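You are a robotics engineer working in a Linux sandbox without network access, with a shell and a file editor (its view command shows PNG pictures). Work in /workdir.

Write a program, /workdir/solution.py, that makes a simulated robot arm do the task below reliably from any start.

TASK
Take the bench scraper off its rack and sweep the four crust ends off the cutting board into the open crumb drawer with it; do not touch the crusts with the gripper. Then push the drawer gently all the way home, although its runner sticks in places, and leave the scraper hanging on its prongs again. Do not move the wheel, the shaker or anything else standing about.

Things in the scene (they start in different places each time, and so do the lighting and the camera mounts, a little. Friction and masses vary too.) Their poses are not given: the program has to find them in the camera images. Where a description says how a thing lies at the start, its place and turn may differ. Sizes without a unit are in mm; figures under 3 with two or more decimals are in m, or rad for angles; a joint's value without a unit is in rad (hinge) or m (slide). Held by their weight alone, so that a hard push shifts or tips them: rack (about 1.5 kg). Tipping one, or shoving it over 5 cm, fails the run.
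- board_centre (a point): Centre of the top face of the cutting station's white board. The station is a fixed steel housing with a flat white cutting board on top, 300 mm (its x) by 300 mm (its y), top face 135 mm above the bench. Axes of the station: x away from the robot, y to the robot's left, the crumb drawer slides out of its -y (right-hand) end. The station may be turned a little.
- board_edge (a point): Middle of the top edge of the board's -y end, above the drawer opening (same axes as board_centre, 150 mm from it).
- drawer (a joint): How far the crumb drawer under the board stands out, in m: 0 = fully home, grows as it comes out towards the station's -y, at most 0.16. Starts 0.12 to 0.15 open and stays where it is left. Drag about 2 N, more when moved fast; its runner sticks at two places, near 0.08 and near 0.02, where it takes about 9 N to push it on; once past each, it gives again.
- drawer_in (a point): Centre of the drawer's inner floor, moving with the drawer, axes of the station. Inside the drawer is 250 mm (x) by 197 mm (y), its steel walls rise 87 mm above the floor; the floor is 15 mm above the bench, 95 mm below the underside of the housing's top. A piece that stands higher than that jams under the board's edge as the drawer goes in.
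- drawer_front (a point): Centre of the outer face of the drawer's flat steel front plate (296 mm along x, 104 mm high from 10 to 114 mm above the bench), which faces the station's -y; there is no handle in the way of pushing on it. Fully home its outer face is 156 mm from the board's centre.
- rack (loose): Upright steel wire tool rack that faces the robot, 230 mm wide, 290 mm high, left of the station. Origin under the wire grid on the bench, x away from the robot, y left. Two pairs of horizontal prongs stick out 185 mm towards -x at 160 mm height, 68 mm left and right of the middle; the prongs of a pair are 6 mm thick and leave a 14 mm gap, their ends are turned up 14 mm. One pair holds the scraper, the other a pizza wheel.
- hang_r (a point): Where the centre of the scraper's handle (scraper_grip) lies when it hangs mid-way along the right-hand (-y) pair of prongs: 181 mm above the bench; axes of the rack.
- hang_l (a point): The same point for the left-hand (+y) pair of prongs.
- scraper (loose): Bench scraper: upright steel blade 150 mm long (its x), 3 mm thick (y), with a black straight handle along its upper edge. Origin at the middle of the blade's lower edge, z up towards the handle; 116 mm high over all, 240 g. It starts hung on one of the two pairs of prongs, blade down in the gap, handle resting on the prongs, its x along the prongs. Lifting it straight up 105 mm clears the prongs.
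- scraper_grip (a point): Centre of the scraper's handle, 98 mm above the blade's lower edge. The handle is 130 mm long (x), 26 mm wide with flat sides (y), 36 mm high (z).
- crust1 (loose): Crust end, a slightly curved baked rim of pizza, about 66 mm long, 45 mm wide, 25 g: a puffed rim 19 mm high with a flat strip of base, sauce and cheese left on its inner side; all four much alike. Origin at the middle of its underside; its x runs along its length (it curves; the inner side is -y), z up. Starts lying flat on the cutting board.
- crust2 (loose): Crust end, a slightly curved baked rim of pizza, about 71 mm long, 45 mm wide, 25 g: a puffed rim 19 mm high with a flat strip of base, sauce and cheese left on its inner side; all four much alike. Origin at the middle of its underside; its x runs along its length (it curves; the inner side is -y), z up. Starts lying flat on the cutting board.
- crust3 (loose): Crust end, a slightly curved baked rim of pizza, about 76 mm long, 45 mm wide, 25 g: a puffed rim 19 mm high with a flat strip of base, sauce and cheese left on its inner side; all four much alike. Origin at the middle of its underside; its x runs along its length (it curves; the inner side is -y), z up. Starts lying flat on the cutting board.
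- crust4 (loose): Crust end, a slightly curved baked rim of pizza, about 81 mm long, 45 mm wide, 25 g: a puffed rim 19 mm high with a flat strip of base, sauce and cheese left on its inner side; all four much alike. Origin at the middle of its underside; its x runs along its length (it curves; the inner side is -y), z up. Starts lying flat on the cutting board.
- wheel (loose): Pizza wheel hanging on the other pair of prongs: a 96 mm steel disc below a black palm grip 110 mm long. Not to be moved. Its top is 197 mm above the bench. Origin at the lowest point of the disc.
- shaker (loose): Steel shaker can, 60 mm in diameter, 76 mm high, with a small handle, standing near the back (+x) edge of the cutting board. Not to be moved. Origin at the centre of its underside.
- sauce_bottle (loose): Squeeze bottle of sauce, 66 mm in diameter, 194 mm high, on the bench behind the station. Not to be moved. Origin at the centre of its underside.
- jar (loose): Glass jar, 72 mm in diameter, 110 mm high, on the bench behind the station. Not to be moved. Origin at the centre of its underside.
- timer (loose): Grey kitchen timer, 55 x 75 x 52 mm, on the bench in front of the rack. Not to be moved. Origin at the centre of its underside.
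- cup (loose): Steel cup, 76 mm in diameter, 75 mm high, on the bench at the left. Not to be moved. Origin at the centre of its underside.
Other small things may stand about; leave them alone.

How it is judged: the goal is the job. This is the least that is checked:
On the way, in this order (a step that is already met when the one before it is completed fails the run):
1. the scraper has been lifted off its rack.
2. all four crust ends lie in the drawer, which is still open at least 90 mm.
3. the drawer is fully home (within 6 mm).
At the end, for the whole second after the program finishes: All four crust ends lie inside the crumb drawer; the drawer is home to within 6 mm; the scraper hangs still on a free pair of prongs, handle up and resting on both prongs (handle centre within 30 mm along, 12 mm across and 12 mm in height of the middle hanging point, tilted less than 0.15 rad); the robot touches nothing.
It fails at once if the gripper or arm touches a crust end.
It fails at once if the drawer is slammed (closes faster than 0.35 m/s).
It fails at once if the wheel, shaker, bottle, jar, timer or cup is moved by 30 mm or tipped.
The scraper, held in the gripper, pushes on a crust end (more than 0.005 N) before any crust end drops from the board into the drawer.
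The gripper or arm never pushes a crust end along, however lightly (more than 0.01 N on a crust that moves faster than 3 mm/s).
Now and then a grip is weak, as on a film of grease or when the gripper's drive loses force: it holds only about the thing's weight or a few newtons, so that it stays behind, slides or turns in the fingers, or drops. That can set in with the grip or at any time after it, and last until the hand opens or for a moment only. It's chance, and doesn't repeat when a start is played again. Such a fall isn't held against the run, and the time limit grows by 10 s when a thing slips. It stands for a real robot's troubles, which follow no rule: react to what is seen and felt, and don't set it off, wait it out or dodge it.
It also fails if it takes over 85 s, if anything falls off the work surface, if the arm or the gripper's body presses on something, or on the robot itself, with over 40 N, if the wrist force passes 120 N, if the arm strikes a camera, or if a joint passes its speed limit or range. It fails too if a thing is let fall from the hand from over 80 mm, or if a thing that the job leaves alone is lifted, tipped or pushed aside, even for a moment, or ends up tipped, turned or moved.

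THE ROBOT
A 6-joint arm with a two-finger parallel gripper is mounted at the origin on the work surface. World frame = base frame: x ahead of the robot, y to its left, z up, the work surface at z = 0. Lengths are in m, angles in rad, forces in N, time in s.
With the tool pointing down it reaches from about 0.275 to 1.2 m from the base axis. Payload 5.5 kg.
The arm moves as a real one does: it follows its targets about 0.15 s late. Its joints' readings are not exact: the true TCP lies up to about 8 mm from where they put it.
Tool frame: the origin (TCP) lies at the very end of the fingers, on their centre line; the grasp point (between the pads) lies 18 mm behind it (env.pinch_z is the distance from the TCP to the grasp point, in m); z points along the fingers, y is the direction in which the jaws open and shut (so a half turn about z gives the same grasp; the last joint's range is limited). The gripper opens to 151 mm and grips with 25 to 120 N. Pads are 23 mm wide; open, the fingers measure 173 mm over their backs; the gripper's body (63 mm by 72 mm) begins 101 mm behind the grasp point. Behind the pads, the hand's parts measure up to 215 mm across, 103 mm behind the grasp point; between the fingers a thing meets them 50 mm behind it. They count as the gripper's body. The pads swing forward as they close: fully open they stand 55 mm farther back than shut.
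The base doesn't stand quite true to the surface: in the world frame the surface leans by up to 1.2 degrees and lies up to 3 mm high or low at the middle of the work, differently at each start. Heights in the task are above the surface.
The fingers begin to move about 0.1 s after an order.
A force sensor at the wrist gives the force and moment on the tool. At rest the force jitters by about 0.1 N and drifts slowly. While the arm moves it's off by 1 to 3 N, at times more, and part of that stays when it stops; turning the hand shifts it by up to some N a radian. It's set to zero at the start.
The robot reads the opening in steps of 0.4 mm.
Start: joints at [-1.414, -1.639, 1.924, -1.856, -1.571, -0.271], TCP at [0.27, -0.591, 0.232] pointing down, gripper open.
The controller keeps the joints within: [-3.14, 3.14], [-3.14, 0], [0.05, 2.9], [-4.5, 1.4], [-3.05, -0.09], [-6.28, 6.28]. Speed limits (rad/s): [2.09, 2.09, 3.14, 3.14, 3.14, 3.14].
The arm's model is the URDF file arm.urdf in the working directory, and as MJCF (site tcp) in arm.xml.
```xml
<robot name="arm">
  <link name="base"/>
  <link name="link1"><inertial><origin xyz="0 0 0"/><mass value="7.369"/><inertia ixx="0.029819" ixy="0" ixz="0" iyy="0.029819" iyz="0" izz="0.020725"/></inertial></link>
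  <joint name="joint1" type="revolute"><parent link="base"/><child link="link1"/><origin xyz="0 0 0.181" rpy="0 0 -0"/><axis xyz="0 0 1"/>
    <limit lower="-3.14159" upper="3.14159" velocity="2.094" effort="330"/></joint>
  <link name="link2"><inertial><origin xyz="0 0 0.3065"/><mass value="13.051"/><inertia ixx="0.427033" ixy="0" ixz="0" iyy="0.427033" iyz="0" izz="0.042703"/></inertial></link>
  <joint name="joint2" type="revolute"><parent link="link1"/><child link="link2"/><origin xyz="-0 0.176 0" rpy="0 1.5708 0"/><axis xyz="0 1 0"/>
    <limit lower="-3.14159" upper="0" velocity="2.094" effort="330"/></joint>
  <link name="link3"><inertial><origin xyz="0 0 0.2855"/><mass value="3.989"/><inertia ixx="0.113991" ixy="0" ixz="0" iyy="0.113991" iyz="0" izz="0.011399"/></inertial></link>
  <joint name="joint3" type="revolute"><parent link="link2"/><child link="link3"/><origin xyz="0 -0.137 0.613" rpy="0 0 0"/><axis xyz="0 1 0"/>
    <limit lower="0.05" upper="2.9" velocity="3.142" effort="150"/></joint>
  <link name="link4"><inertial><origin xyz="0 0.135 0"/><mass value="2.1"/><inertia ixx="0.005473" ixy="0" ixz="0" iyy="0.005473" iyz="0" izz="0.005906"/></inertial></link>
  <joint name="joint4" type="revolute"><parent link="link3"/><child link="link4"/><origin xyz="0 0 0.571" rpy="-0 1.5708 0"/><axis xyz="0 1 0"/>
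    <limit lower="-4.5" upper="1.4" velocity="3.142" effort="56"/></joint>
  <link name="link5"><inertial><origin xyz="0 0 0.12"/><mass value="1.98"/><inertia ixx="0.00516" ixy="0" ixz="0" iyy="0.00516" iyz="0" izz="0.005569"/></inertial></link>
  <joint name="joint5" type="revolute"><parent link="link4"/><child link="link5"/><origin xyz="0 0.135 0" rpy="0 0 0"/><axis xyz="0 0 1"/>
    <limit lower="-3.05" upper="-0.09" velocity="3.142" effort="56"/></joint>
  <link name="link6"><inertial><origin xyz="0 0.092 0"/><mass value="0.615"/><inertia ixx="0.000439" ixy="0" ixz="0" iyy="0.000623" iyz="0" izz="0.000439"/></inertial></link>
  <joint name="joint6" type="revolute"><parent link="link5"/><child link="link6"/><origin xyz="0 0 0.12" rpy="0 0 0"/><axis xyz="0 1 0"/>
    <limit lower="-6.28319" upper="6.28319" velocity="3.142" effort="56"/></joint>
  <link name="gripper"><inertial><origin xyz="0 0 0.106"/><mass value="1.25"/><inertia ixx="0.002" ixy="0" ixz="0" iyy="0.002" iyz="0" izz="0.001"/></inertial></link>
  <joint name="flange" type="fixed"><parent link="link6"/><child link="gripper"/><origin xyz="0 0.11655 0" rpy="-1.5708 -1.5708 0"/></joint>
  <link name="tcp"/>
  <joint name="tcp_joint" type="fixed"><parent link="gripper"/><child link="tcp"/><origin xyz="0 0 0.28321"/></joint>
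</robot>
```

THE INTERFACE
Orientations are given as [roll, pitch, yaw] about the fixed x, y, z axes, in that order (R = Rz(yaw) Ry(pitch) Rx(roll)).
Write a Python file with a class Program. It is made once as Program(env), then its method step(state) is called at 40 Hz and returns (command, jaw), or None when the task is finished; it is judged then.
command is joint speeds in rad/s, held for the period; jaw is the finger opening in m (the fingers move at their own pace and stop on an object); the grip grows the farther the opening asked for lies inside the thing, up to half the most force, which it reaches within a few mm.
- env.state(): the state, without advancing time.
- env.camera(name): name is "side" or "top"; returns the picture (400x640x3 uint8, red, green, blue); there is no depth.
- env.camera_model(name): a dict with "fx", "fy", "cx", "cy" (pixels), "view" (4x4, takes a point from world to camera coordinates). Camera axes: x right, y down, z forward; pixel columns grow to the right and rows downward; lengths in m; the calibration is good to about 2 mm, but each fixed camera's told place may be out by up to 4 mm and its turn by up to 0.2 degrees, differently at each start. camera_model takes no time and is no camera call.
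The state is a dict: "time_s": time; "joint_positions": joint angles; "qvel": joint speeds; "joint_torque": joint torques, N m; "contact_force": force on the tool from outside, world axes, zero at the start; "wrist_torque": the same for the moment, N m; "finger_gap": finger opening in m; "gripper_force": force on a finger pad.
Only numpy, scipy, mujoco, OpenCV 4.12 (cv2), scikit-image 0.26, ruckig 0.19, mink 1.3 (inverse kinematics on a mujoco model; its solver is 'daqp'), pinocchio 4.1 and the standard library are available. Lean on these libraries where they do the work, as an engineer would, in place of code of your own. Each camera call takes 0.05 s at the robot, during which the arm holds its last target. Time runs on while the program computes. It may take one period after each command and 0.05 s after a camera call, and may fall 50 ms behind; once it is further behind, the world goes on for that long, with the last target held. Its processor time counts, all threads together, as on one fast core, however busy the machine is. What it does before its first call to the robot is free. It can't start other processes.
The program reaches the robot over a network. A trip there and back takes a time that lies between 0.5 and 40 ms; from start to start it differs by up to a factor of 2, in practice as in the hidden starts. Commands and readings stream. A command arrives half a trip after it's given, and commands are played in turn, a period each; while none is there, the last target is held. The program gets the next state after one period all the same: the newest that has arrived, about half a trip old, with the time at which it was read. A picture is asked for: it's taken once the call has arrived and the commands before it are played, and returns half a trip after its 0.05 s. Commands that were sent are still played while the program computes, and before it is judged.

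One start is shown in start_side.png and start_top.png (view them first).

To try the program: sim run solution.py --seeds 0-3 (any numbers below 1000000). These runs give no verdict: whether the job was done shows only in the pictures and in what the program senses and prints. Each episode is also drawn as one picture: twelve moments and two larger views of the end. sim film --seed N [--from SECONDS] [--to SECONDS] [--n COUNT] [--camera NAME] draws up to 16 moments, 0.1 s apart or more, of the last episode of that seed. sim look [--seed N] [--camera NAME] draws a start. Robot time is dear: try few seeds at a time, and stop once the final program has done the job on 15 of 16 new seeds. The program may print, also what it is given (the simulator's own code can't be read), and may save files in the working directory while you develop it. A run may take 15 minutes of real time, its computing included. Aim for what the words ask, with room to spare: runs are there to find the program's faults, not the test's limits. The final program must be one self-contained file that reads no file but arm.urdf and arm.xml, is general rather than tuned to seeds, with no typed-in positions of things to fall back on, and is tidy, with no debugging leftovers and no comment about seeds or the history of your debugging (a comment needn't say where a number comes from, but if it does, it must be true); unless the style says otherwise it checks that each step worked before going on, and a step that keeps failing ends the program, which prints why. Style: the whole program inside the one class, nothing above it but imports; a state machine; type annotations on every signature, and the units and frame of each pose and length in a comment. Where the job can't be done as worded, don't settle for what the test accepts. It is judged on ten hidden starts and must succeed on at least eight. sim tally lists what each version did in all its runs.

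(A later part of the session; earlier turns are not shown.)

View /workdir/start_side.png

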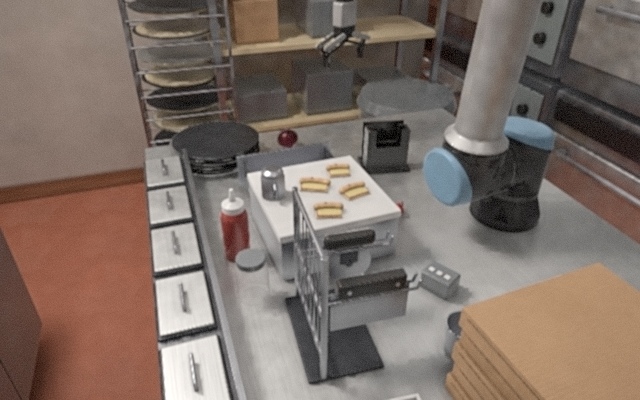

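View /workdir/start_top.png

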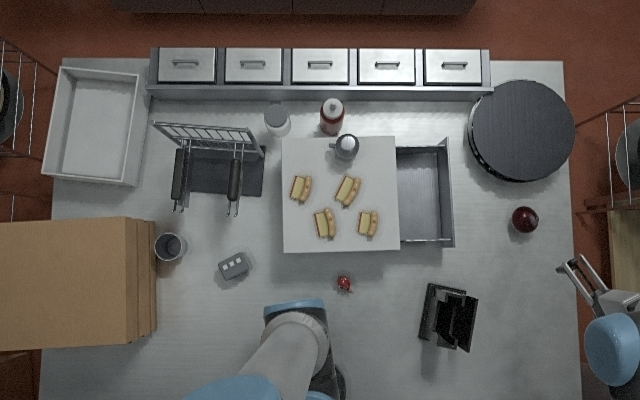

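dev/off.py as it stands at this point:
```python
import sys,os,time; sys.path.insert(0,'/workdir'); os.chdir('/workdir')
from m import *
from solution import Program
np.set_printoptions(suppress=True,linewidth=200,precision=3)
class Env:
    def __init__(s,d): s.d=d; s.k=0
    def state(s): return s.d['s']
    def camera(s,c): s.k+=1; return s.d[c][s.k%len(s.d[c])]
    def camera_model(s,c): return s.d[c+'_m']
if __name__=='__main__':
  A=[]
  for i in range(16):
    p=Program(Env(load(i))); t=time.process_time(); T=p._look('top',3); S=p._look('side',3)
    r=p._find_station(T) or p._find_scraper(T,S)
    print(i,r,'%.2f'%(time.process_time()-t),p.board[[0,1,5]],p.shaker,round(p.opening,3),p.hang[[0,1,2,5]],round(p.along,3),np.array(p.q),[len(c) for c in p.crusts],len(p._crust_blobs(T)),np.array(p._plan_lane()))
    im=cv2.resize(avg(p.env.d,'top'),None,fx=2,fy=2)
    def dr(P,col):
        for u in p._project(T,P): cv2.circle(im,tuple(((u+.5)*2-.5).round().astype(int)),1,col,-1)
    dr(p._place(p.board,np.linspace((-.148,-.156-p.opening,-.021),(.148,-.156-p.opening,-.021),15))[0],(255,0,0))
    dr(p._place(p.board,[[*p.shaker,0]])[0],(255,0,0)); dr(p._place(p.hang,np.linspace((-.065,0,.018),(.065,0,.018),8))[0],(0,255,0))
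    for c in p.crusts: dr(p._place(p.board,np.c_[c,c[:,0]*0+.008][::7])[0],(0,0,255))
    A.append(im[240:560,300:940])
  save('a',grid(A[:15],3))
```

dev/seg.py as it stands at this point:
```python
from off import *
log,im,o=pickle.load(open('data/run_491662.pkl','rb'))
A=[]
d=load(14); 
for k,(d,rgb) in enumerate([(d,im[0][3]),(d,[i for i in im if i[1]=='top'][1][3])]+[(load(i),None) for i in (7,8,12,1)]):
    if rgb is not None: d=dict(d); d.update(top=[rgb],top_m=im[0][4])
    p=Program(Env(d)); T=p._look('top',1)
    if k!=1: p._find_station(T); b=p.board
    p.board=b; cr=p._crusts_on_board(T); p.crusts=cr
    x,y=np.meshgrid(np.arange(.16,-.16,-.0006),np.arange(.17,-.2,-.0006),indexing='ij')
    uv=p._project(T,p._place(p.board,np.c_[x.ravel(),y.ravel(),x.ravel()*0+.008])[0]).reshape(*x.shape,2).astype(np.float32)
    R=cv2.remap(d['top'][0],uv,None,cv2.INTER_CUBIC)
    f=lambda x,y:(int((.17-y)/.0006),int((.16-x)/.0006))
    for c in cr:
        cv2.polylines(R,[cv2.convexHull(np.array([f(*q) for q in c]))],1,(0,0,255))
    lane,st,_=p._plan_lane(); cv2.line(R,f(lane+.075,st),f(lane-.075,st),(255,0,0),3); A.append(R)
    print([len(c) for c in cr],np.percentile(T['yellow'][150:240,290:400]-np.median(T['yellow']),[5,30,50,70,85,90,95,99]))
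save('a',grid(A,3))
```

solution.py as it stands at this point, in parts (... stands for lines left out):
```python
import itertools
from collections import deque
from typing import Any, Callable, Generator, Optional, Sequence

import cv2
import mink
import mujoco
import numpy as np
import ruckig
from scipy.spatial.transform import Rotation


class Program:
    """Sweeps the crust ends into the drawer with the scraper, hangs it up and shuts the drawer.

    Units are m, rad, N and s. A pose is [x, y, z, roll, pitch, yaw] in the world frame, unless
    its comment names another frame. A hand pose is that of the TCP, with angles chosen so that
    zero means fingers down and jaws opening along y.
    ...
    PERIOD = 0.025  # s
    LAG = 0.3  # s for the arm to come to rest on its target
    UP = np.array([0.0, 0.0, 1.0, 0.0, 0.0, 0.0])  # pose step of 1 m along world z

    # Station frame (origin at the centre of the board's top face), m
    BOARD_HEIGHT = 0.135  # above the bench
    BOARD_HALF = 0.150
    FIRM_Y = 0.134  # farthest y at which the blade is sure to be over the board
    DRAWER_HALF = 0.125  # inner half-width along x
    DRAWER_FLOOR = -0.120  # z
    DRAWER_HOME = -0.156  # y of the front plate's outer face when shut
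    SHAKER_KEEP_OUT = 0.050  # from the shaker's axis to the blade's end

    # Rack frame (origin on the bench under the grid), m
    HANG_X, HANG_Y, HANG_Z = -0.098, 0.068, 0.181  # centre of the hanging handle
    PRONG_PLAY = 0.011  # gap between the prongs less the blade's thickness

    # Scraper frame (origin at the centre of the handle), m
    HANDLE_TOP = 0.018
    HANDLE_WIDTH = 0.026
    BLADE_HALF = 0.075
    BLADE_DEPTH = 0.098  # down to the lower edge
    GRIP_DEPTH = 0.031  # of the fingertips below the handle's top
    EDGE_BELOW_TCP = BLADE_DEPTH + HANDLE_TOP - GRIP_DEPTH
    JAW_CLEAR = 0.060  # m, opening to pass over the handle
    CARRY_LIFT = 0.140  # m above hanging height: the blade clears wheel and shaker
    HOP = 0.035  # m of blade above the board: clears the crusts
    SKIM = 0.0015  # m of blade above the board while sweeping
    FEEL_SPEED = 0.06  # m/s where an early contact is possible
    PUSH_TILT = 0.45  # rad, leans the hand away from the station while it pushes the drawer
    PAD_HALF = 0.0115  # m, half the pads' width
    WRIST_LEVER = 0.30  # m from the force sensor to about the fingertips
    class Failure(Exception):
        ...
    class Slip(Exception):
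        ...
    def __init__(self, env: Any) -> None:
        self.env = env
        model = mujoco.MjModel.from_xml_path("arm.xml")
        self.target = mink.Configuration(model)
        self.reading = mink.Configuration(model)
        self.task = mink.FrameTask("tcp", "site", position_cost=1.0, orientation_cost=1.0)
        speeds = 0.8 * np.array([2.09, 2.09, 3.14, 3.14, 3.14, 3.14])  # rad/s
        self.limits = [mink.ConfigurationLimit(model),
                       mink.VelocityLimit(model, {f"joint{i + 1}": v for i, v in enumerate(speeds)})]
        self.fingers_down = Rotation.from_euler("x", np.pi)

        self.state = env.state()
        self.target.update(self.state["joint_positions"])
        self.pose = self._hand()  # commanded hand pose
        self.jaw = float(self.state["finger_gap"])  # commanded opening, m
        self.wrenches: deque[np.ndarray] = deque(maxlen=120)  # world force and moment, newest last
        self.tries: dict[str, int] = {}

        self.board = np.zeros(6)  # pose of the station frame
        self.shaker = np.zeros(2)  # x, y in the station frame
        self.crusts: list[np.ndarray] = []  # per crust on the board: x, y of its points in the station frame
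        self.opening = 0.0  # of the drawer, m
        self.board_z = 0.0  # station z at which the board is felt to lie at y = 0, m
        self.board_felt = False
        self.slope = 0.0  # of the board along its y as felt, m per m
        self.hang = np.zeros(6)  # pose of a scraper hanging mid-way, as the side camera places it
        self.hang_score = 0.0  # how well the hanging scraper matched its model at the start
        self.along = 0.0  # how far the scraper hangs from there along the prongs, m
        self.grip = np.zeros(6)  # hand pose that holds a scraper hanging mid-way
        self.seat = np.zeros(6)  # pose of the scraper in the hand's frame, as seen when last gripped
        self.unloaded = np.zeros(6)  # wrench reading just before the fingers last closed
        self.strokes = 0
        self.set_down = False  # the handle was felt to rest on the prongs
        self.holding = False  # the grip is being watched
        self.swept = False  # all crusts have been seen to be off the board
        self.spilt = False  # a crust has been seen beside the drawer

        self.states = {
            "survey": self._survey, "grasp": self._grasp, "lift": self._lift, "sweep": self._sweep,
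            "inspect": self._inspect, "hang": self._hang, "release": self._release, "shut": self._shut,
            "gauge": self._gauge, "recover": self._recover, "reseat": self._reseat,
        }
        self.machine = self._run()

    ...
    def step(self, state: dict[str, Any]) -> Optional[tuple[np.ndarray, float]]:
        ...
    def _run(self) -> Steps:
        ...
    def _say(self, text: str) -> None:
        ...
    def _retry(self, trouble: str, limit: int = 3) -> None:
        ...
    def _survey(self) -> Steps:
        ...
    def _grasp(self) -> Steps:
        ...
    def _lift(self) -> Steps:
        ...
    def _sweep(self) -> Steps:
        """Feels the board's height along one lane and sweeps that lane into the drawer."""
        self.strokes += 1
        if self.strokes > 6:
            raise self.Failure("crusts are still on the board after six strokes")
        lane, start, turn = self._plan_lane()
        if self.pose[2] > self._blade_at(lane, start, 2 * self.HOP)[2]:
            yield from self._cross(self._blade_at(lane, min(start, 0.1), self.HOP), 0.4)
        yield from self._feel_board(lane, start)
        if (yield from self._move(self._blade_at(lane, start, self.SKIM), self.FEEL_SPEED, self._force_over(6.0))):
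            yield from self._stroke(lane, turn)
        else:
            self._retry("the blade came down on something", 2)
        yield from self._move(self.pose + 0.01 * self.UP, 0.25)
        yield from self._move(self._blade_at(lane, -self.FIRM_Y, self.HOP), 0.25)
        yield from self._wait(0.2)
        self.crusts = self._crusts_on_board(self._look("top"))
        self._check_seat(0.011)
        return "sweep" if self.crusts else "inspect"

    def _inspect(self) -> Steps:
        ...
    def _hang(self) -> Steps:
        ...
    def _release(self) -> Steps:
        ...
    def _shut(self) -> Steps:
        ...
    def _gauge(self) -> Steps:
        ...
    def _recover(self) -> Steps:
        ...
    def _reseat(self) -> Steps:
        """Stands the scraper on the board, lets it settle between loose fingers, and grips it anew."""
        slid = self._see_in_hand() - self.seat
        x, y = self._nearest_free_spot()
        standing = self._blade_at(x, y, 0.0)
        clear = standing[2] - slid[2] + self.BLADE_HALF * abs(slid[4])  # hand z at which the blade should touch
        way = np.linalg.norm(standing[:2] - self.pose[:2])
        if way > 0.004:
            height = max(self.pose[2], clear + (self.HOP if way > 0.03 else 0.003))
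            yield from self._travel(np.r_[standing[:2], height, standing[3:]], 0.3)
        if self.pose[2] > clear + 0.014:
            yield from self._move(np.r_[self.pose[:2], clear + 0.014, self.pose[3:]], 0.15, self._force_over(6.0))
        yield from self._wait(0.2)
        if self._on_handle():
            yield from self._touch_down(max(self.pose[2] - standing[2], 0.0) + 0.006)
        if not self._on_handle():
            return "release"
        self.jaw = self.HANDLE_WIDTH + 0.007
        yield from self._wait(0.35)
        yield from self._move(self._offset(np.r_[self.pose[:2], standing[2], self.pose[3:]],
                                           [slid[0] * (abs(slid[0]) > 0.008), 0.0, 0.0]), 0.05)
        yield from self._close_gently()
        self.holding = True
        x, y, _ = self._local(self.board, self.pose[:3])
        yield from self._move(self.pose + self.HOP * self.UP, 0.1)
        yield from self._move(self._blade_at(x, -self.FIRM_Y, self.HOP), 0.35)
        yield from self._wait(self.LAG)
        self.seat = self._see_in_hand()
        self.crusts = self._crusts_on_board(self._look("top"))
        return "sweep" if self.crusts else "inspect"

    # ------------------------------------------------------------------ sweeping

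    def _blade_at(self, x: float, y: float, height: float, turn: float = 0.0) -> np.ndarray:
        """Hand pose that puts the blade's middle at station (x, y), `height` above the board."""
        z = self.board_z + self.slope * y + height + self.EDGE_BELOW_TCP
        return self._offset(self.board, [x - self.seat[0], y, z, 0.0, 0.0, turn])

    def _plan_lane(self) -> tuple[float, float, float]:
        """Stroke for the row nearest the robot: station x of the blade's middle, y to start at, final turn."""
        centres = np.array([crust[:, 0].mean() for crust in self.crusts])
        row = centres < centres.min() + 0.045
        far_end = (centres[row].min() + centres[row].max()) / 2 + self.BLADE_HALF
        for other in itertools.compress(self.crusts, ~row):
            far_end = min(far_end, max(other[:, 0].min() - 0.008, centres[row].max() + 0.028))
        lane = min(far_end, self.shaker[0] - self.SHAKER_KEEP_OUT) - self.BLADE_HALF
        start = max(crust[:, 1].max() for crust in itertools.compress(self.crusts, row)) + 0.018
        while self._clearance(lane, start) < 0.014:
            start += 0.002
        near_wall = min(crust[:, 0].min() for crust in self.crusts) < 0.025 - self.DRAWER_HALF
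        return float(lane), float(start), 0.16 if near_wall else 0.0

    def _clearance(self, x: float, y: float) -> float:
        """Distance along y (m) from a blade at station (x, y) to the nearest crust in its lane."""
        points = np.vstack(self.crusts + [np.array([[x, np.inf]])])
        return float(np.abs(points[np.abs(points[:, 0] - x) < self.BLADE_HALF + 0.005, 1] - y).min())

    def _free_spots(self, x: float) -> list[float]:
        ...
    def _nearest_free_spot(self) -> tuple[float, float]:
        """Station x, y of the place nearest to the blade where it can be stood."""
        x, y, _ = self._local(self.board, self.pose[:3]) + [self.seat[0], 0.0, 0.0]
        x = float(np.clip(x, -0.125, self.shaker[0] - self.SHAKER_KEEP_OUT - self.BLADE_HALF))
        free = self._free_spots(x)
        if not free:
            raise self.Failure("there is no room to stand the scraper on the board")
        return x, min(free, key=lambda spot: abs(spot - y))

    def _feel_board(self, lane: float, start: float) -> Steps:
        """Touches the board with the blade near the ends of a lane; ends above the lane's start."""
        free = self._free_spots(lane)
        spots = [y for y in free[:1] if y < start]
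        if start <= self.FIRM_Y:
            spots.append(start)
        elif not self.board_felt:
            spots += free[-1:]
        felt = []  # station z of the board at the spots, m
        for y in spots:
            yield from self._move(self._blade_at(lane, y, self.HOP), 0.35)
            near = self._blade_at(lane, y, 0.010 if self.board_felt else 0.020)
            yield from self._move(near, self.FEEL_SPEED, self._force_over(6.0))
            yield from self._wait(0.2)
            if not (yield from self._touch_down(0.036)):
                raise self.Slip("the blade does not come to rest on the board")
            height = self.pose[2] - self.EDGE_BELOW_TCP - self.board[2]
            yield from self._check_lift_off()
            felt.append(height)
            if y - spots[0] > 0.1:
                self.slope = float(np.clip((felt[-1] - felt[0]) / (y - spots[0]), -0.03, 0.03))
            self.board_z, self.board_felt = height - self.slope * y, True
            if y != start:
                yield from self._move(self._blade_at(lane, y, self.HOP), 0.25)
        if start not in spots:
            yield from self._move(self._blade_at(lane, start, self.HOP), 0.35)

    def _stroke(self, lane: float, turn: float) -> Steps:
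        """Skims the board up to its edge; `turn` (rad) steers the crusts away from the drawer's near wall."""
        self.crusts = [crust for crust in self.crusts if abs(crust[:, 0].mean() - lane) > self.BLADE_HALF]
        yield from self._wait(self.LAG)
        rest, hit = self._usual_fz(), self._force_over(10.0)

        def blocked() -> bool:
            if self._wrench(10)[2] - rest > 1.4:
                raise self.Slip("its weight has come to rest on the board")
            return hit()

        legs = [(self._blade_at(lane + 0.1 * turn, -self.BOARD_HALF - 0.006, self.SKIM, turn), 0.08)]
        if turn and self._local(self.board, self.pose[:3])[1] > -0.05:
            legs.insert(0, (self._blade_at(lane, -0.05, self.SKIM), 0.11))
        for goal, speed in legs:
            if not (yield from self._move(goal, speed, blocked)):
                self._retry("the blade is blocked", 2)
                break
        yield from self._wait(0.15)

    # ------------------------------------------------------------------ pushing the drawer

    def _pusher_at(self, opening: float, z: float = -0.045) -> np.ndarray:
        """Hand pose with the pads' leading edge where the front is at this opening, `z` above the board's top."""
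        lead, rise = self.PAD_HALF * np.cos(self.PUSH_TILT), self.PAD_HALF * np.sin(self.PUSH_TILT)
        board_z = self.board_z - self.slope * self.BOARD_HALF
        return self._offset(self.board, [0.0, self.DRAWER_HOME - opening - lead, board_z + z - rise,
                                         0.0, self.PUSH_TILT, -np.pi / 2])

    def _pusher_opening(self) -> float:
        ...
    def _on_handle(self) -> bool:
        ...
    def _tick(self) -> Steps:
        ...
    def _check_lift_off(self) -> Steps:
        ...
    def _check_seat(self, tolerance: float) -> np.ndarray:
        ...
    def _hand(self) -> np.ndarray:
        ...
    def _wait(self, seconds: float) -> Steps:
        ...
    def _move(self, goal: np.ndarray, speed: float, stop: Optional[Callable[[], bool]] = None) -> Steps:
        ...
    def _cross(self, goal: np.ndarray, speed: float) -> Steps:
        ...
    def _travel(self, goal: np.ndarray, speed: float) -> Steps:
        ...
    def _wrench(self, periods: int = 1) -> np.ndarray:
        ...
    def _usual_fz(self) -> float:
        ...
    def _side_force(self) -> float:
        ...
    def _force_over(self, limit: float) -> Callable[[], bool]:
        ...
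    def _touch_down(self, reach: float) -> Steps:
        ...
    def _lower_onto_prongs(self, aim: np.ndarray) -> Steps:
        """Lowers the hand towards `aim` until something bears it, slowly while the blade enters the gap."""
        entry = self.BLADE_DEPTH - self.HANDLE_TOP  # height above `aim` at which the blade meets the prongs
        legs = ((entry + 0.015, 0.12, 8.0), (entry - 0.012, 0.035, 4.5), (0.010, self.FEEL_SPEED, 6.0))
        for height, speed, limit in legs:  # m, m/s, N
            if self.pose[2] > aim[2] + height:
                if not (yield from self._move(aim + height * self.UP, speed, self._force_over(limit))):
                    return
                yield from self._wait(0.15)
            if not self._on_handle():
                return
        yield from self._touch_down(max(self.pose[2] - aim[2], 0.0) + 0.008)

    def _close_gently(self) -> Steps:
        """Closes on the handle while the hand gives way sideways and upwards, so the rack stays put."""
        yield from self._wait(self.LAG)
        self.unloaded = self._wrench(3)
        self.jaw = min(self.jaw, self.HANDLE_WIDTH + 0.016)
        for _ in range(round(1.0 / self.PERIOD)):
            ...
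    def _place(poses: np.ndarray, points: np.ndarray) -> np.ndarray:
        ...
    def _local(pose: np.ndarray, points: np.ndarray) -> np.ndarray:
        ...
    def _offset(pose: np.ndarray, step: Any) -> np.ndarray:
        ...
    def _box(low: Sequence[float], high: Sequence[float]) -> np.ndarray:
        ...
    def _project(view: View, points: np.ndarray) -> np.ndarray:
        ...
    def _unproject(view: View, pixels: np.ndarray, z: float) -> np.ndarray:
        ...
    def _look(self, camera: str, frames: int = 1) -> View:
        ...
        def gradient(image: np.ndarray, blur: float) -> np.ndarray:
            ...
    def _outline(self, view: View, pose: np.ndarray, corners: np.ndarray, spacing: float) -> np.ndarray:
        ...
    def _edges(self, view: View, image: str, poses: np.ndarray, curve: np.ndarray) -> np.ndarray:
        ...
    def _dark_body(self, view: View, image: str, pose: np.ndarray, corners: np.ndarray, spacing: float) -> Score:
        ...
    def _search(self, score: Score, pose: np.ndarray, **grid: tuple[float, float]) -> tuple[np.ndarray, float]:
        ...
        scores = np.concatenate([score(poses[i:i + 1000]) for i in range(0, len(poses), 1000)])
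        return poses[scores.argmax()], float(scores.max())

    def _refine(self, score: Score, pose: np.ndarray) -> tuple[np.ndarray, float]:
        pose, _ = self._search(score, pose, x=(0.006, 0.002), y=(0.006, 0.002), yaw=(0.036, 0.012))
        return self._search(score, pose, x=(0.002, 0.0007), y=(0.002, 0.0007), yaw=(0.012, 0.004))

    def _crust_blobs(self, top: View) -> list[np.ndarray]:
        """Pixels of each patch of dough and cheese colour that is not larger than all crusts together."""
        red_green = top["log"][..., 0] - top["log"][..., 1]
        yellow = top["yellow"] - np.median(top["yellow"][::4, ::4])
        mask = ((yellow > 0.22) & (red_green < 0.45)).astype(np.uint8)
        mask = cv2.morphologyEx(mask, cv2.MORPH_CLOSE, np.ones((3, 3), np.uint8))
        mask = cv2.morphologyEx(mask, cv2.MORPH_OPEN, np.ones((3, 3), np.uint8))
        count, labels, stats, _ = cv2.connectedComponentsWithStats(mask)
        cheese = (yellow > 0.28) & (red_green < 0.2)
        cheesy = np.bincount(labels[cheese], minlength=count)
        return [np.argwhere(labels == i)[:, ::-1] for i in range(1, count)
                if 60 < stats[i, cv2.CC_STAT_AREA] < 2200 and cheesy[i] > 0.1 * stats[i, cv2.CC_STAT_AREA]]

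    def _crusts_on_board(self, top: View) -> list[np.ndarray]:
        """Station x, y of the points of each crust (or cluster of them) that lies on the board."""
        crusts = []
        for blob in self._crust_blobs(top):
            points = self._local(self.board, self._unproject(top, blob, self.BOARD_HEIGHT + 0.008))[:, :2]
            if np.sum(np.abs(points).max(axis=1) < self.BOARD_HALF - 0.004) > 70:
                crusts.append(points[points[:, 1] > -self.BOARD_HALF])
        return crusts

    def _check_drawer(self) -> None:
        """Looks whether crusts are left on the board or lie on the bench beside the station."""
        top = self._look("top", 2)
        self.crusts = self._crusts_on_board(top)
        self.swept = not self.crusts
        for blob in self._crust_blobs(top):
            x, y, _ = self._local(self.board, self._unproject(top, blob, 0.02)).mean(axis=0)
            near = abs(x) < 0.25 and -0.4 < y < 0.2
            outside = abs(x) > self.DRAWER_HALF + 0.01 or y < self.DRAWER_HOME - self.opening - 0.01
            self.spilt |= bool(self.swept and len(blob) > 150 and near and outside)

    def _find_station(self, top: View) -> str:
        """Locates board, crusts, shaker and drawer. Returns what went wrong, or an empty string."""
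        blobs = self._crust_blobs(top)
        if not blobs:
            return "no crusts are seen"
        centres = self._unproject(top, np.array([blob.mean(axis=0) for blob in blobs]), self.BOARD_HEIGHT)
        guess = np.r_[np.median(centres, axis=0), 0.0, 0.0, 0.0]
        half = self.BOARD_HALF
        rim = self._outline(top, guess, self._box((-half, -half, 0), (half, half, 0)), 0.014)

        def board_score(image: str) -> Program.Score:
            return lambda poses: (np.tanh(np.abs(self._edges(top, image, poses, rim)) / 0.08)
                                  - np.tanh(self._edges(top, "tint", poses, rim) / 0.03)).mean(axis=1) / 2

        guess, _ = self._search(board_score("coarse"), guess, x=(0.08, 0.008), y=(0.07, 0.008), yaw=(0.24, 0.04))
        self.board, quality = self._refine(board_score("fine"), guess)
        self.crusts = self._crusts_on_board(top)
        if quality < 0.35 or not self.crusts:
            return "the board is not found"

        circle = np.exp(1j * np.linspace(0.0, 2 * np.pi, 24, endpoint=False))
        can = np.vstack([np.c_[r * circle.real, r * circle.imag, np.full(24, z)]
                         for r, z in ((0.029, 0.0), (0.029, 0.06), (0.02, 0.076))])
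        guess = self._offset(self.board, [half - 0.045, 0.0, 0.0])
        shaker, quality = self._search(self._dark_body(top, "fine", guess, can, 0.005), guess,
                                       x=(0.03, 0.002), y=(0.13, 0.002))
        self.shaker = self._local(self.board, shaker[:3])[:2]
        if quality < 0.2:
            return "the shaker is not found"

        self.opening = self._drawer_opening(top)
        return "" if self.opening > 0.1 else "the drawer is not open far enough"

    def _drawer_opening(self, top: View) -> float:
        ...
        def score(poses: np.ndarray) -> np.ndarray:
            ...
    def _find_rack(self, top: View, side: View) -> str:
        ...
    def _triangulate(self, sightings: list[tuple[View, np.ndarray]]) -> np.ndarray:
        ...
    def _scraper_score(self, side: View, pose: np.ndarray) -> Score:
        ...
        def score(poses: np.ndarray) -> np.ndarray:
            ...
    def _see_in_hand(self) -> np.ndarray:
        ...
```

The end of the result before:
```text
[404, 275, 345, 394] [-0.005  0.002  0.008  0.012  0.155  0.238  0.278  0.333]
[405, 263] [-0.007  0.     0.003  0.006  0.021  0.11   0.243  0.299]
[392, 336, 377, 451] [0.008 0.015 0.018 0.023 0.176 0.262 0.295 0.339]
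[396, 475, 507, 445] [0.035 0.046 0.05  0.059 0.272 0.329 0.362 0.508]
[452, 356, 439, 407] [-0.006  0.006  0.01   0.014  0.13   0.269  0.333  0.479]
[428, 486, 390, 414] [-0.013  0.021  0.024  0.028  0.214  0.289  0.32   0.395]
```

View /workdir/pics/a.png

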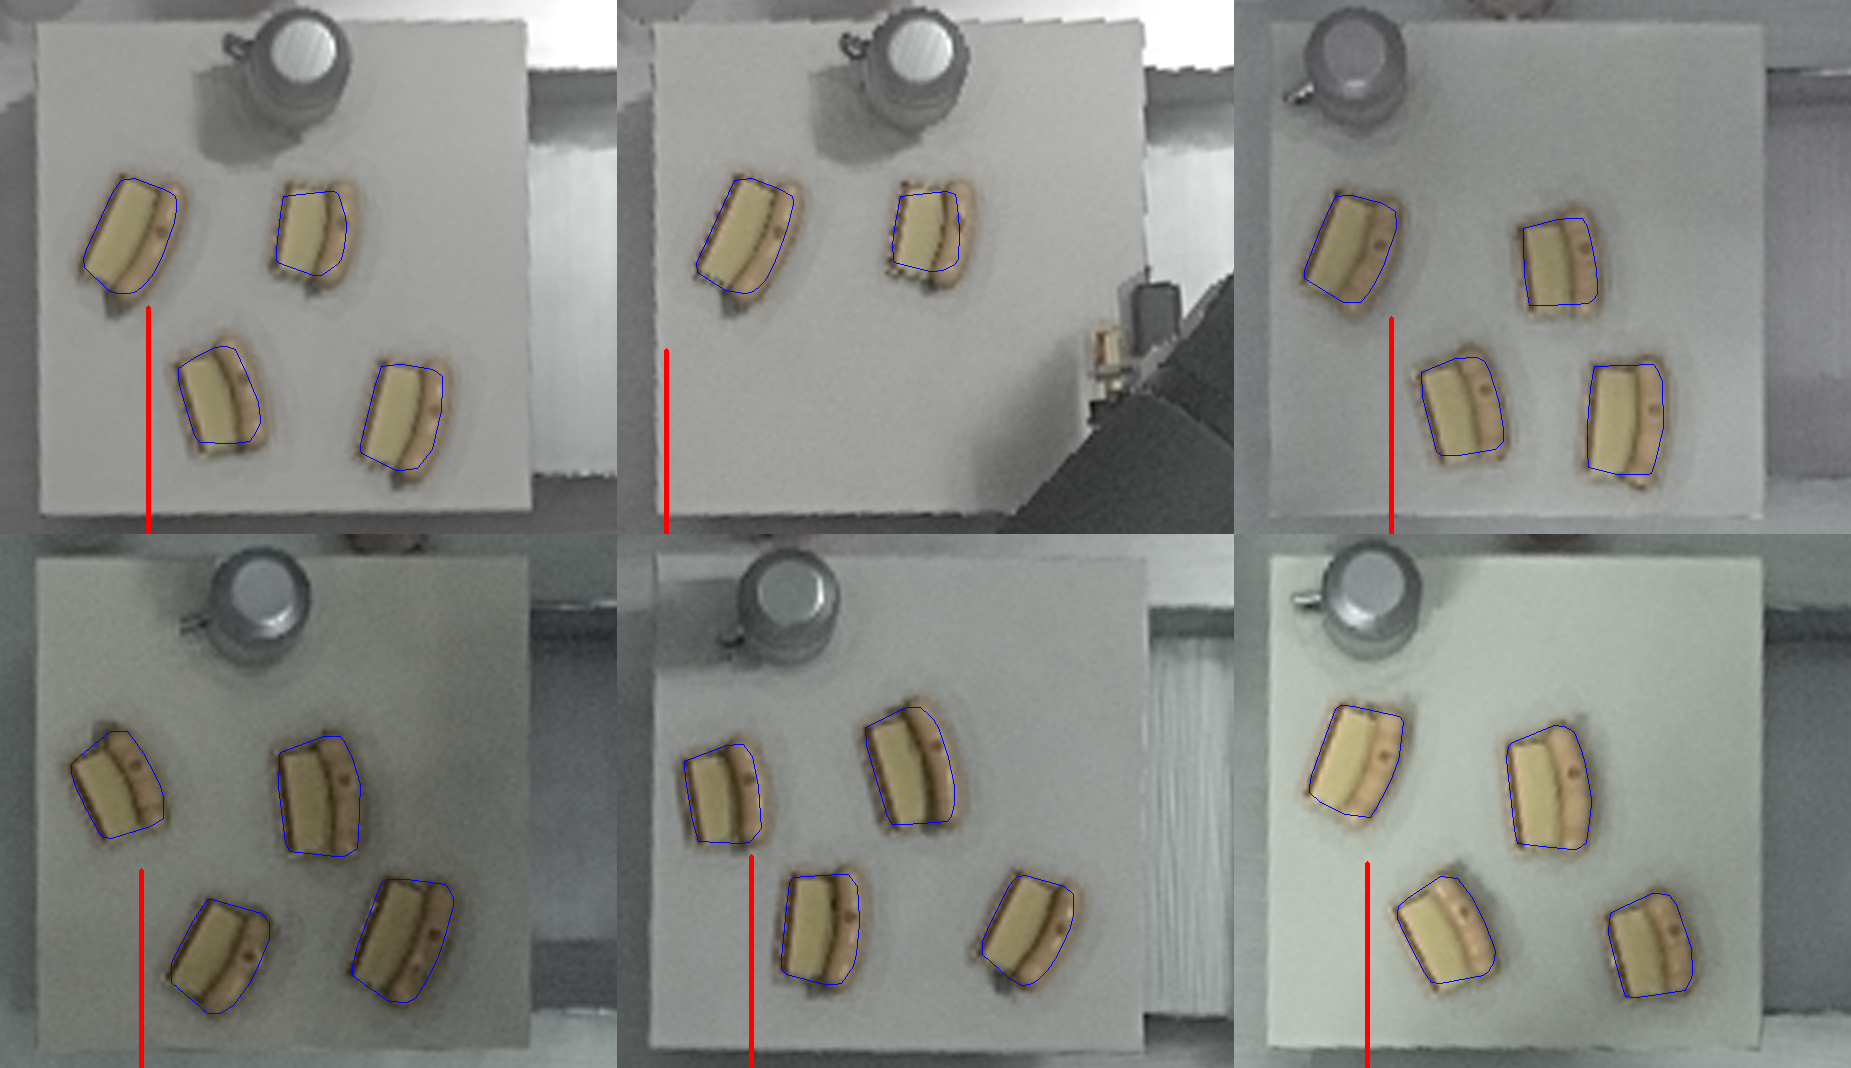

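```bash
cd /workdir; python - <<'E'
s=open('solution.py').read()
def between(a,b,new):
    global s
    i=s.index(a); j=s.index(b,i) if b else len(s); s=s[:i]+new+s[j:]
def rep(a,b,n=1):
    global s
    assert s.count(a)==n,(a,s.count(a)); s=s.replace(a,b)
rep("import Rotation\n","import Rotation\nfrom skimage.segmentation import expand_labels\n")
rep("    DRAWER_HALF =","    END_Y = -0.156  # where a stroke ends, just past the board's edge\n    DRAWER_HALF =")
rep("        self.strokes = 0\n","        self.strokes = 0\n        self.margin = 0.016  # kept between crusts and the place where the blade lands, m\n")
between("        lane, start, turn = self._plan_lane()","        self._check_seat(0.011)",'''        lane, turn, x, y = self._plan_stroke()
        if self.pose[2] > self._blade_at(x, y, 2 * self.HOP)[2]:
            yield from self._cross(self._blade_at(x, min(y, 0.1), self.HOP), 0.4)
        if (yield from self._land(x, y)):
            yield from self._stroke(lane, turn)
        else:
            self._retry("the blade came down on something", 2)
            self.margin += 0.006
        yield from self._look_over_board(lane)
''')
between("    def _plan_lane","    def _clearance",'''    def _plan_stroke(self) -> tuple[float, float, float, float]:
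        """Stroke for the row of crusts nearest the robot, in the station frame.

        Returns the lane (x of the blade's middle), the turn near the edge (rad), and x, y to land at.
        """
        centres = np.array([crust[:, 0].mean() for crust in self.crusts])
        in_row = centres < centres.min() + 0.045
        row = np.vstack(list(itertools.compress(self.crusts, in_row)))
        others = np.vstack([np.empty((0, 2)), *itertools.compress(self.crusts, ~in_row)])
        centred = (centres.min() + centres[in_row].max()) / 2
        short_of_others = others[:, 0].min(initial=np.inf) - 0.012 - self.BLADE_HALF
        covering_row = centres[in_row].max() + 0.027 - self.BLADE_HALF
        lane = min(centred, max(short_of_others, covering_row), self._last_lane())

        y = row[:, 1].max() + self.margin
        beside = others[np.abs(others[:, 1] - y) < self.margin, 0].min(initial=np.inf)
        x = np.clip(beside - self.margin - self.BLADE_HALF, lane - 0.02, lane)
        while self._clearance(x, y) < self.margin - 0.004:
            y += 0.002
        turn = 0.16 if row[:, 0].min() < 0.025 - self.DRAWER_HALF else 0.0
        return float(lane), turn, float(x), float(y)

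    def _last_lane(self) -> float:
        """Greatest station x of the blade's middle at which it passes the shaker."""
        return float(self.shaker[0] - self.SHAKER_KEEP_OUT - self.BLADE_HALF)

''')
rep("< self.BLADE_HALF + 0.005, 1]","< self.BLADE_HALF + 0.010, 1]")
rep("np.clip(x, -0.125, self.shaker[0] - self.SHAKER_KEEP_OUT - self.BLADE_HALF)","np.clip(x, -0.135, self._last_lane())")
between("    def _feel_board","    def _stroke",'''    def _land(self, x: float, start: float) -> Steps:
        """Feels the board near both ends of a lane and brings the blade to skimming height at its start.

        Returns False if the blade met something other than the board.
        """
        free = self._free_spots(x)
        spots = [y for y in free[:1] if y < start]
        if start <= self.FIRM_Y:
            spots.append(start)
        elif not self.board_felt:
            spots += free[-1:]
        felt = []  # station z of the board at the spots, m
        for y in spots:
            yield from self._move(self._blade_at(x, y, self.HOP), 0.35)
            near = self._blade_at(x, y, 0.010 if self.board_felt else 0.020)
            yield from self._move(near, self.FEEL_SPEED, self._force_over(6.0))
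            yield from self._wait(0.2)
            if not (yield from self._touch_down(0.036)):
                raise self.Slip("the blade does not come to rest on the board")
            felt.append(self.pose[2] - self.EDGE_BELOW_TCP - self.board[2])
            yield from self._check_lift_off()
            rise, run = felt[-1] - felt[0], y - spots[0]
            if abs(rise) > self.MAX_SLOPE * run + 0.001:
                return False
            if run > 0.1:
                self.slope = rise / run
            self.board_z, self.board_felt = felt[-1] - self.slope * y, True
            if y != start:
                yield from self._move(self._blade_at(x, y, self.HOP), 0.25)
        if start not in spots:
            yield from self._move(self._blade_at(x, start, self.HOP), 0.35)
        return (yield from self._move(self._blade_at(x, start, self.SKIM), self.FEEL_SPEED, self._force_over(6.0)))

''')
rep("    SHAKER_KEEP_OUT =","    MAX_SLOPE = 0.028  # m per m, from the bench's lean and the arm's errors\n    SHAKER_KEEP_OUT =")
between("        legs = [(self._blade_at(lane + 0.1","        for goal, speed in legs",'''        x, y, _ = self._local(self.board, self.pose[:3]) + [self.seat[0], 0.0, 0.0]
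        legs = [(self._blade_at(lane, y - 0.005, self.SKIM), 0.06)] if lane - x > 0.002 else []
        if turn and y > -0.045:
            legs.append((self._blade_at(lane, -0.05, self.SKIM), 0.11))
        legs.append((self._blade_at(lane + 0.1 * turn, self.END_Y, self.SKIM, turn), 0.08))
''')
rep('''                break
        yield from self._wait(0.15)
''','''                break
        yield from self._wait(0.15)

    def _look_over_board(self, x: float) -> Steps:
        """Raises the blade and holds it past the board's edge, out of the way, to see which crusts are left."""
        y = self._local(self.board, self.pose[:3])[1]
        yield from self._move(np.r_[self.pose[:2], self._blade_at(x, y, self.HOP)[2], self.pose[3:]], 0.25)
        if y > self.END_Y + 0.005:
            yield from self._move(self._blade_at(x, self.END_Y, self.HOP), 0.35)
        yield from self._wait(self.LAG)
        self.crusts = self._crusts_on_board(self._look("top"))
''')
between('''        x, y, _ = self._local(self.board, self.pose[:3])
        yield from self._move(self.pose + self.HOP''','''        return "sweep" if self.crusts else "inspect"

    # ---''','''        yield from self._look_over_board(x)
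        self.seat = self._see_in_hand()
''')
between("    def _crust_blobs","    def _crusts_on_board",'''    def _crust_blobs(self, top: View) -> list[np.ndarray]:
        """Pixels of each patch of dough and cheese colour that is not larger than all crusts together."""
        red_green = top["log"][..., 0] - top["log"][..., 1]
        yellow = top["yellow"] - np.median(top["yellow"][::4, ::4])
        cores = ((yellow > 0.2) & (red_green < 0.45)).astype(np.uint8)
        cores = cv2.morphologyEx(cores, cv2.MORPH_CLOSE, np.ones((3, 3), np.uint8))
        cores = cv2.morphologyEx(cores, cv2.MORPH_OPEN, np.ones((3, 3), np.uint8))
        count, labels, stats, _ = cv2.connectedComponentsWithStats(cores)
        areas = stats[:, cv2.CC_STAT_AREA]
        cheese = np.bincount(labels[(yellow > 0.21) & (red_green < 0.15)], minlength=count)
        labels = expand_labels(labels, 3) * (yellow > 0.12)
        return [np.argwhere(labels == i)[:, ::-1] for i in range(1, count)
                if 60 < areas[i] < 2200 and cheese[i] > 0.15 * areas[i]]

''')
rep("        guess = np.r_[np.median(centres, axis=0), 0.0, 0.0, 0.0]\n",'''        near = np.linalg.norm(centres[:, None] - centres, axis=2) < 0.22
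        group = near[np.argmax(near @ [min(len(blob), 500) for blob in blobs])]
        guess = np.r_[centres[group].mean(axis=0), 0.0, 0.0, 0.0]
''')
rep("< self.BOARD_HALF - 0.004) > 70","< self.BOARD_HALF - 0.005) > 90")
rep("len(blob) > 150 and near","len(blob) > 200 and near")
rep("if abs(crust[:, 0].mean() - lane) > self.BLADE_HALF]","if abs(crust[:, 0].mean() - lane) > self.BLADE_HALF]")
open('solution.py','w').write(s)
E
cd dev; sed -i 's/lane,st,_=p._plan_lane(); /p.shaker=np.array([.11,0]); ln,_,lane,st=p._plan_stroke(); /' seg.py; python seg.py
cat > chk.py <<'E'
from off import *
import glob
for i in range(16):
    p=Program(Env(load(i))); T=p._look('top',3); S=p._look('side',3); r=p._find_station(T) or p._find_rack(T,S)
    t=time.process_time(); n=len(p._crust_blobs(T)); t=time.process_time()-t
    print(i,r,p.board[[0,1,5]],[len(c) for c in p.crusts],n,np.array(p._plan_stroke()),np.array(p._free_spots(p._plan_stroke()[2]))[[0,-1]],round(t,3))
for f in glob.glob('data/run_*'):
    log,im,o=pickle.load(open(f,'rb')); out=[]
    for t,c,h,rgb,m in im:
        if c=='top':
            d=load(0); d.update(top=[rgb],top_m=m); p=Program(Env(d)); p.board=o['board']; p.opening=.12; p._check_drawer(); out.append((len(p.crusts),int(p.spilt)))
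    print(f,out)
E
python chk.py
```

View /workdir/pics/a.png

```text
[522, 422, 484, 515] [-0.005  0.002  0.008  0.012  0.155  0.238  0.278  0.333]
[521, 422] [-0.007  0.     0.003  0.006  0.021  0.11   0.243  0.299]
[515, 456, 502, 572] [0.008 0.015 0.018 0.023 0.176 0.262 0.295 0.339]
[518, 610, 640, 558] [0.035 0.046 0.05  0.059 0.272 0.329 0.362 0.508]
[581, 473, 561, 523] [-0.006  0.006  0.01   0.014  0.13   0.269  0.333  0.479]
[535, 583, 493, 521] [-0.013  0.021  0.024  0.028  0.214  0.289  0.32   0.395]
0  [ 0.54  -0.117 -0.1  ] [503, 553, 595, 487] 4 [-0.123  0.16  -0.123  0.102] [-0.134  0.134] 0.033
1  [ 0.521 -0.106  0.096] [536, 587, 494, 521] 4 [-0.121  0.16  -0.121  0.091] [-0.134  0.134] 0.029
2  [ 0.508 -0.144 -0.084] [550, 503, 490, 608] 4 [-0.123  0.16  -0.127  0.083] [-0.134  0.134] 0.018
3  [ 0.517 -0.116  0.012] [587, 545, 504, 588] 5 [-0.112  0.16  -0.116  0.089] [-0.134  0.134] 0.027
4  [ 0.521 -0.08  -0.04 ] [543, 486, 521, 609] 5 [-0.125  0.16  -0.125  0.078] [-0.134  0.134] 0.028
5  [ 0.548 -0.112 -0.088] [560, 506, 459, 501] 5 [-0.121  0.16  -0.125  0.085] [-0.134  0.134] 0.029
6  [ 0.545 -0.093 -0.052] [523, 486, 514, 609] 5 [-0.121  0.16  -0.121  0.088] [-0.134  0.134] 0.027
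7  [ 0.541 -0.1   -0.02 ] [515, 460, 503, 577] 4 [-0.117  0.16  -0.117  0.079] [-0.134  0.134] 0.025
8  [ 0.545 -0.104  0.052] [516, 608, 643, 556] 5 [-0.124  0.16  -0.124  0.088] [-0.134  0.134] 0.031
9  [ 0.549 -0.085  0.052] [502, 560, 543, 466] 4 [-0.124  0.16  -0.13   0.091] [-0.134  0.134] 0.028
10  [ 0.561 -0.115 -0.076] [490, 544, 588, 469] 5 [-0.109  0.16  -0.113  0.082] [-0.134  0.134] 0.029
11  [ 0.495 -0.138 -0.096] [531, 576, 473, 519] 5 [-0.125  0.16  -0.126  0.082] [-0.134  0.134] 0.022
12  [ 0.504 -0.111 -0.056] [580, 471, 561, 522] 5 [-0.115  0.16  -0.119  0.09 ] [-0.134  0.134] 0.022
13  [ 0.541 -0.116 -0.052] [565, 455, 544, 511] 4 [-0.122  0.16  -0.127  0.08 ] [-0.134  0.134] 0.023
14  [ 0.517 -0.093 -0.1  ] [520, 425, 486, 516] 4 [-0.111  0.16  -0.115  0.082] [-0.134  0.134] 0.021
15  [ 0.552 -0.087  0.068] [523, 552, 615, 509] 4 [-0.127  0.16  -0.127  0.075] [-0.134  0.134] 0.02
data/run_765573.pkl [(4, 0), (2, 0), (0, 0), (0, 0)]
data/run_762795.pkl [(4, 0), (4, 0), (2, 0), (0, 0), (0, 0)]
data/run_652723.pkl [(4, 0), (2, 0), (0, 0), (0, 0)]
data/run_254363.pkl [(4, 0), (2, 0), (0, 0), (0, 0)]
data/run_620940.pkl [(4, 0), (2, 0), (0, 0), (0, 0)]
data/run_269234.pkl [(4, 0), (2, 0), (0, 0), (0, 0)]
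data/run_414115.pkl [(4, 0), (2, 0), (0, 0), (0, 0)]
data/run_191252.pkl [(4, 0), (2, 0), (0, 0), (0, 0)]
data/run_992469.pkl [(4, 0), (2, 0), (0, 0), (0, 0)]
data/run_168733.pkl [(4, 0), (2, 0), (0, 0), (0, 0)]
data/run_724687.pkl [(4, 0)]
data/run_491662.pkl [(4, 0), (2, 0)]
data/run_45055.pkl [(4, 0), (2, 0), (0, 0), (0, 0)]
data/run_957860.pkl [(4, 0), (2, 0), (0, 0), (0, 0)]
data/run_595505.pkl [(4, 0), (2, 0), (0, 0), (0, 0)]
data/run_126132.pkl [(4, 0), (2, 0), (0, 0), (0, 0)]
data/run_516608.pkl [(4, 0), (2, 0), (0, 0), (0, 0)]
data/run_2301.pkl [(4, 0), (3, 0), (2, 0), (0, 0), (0, 0)]
```

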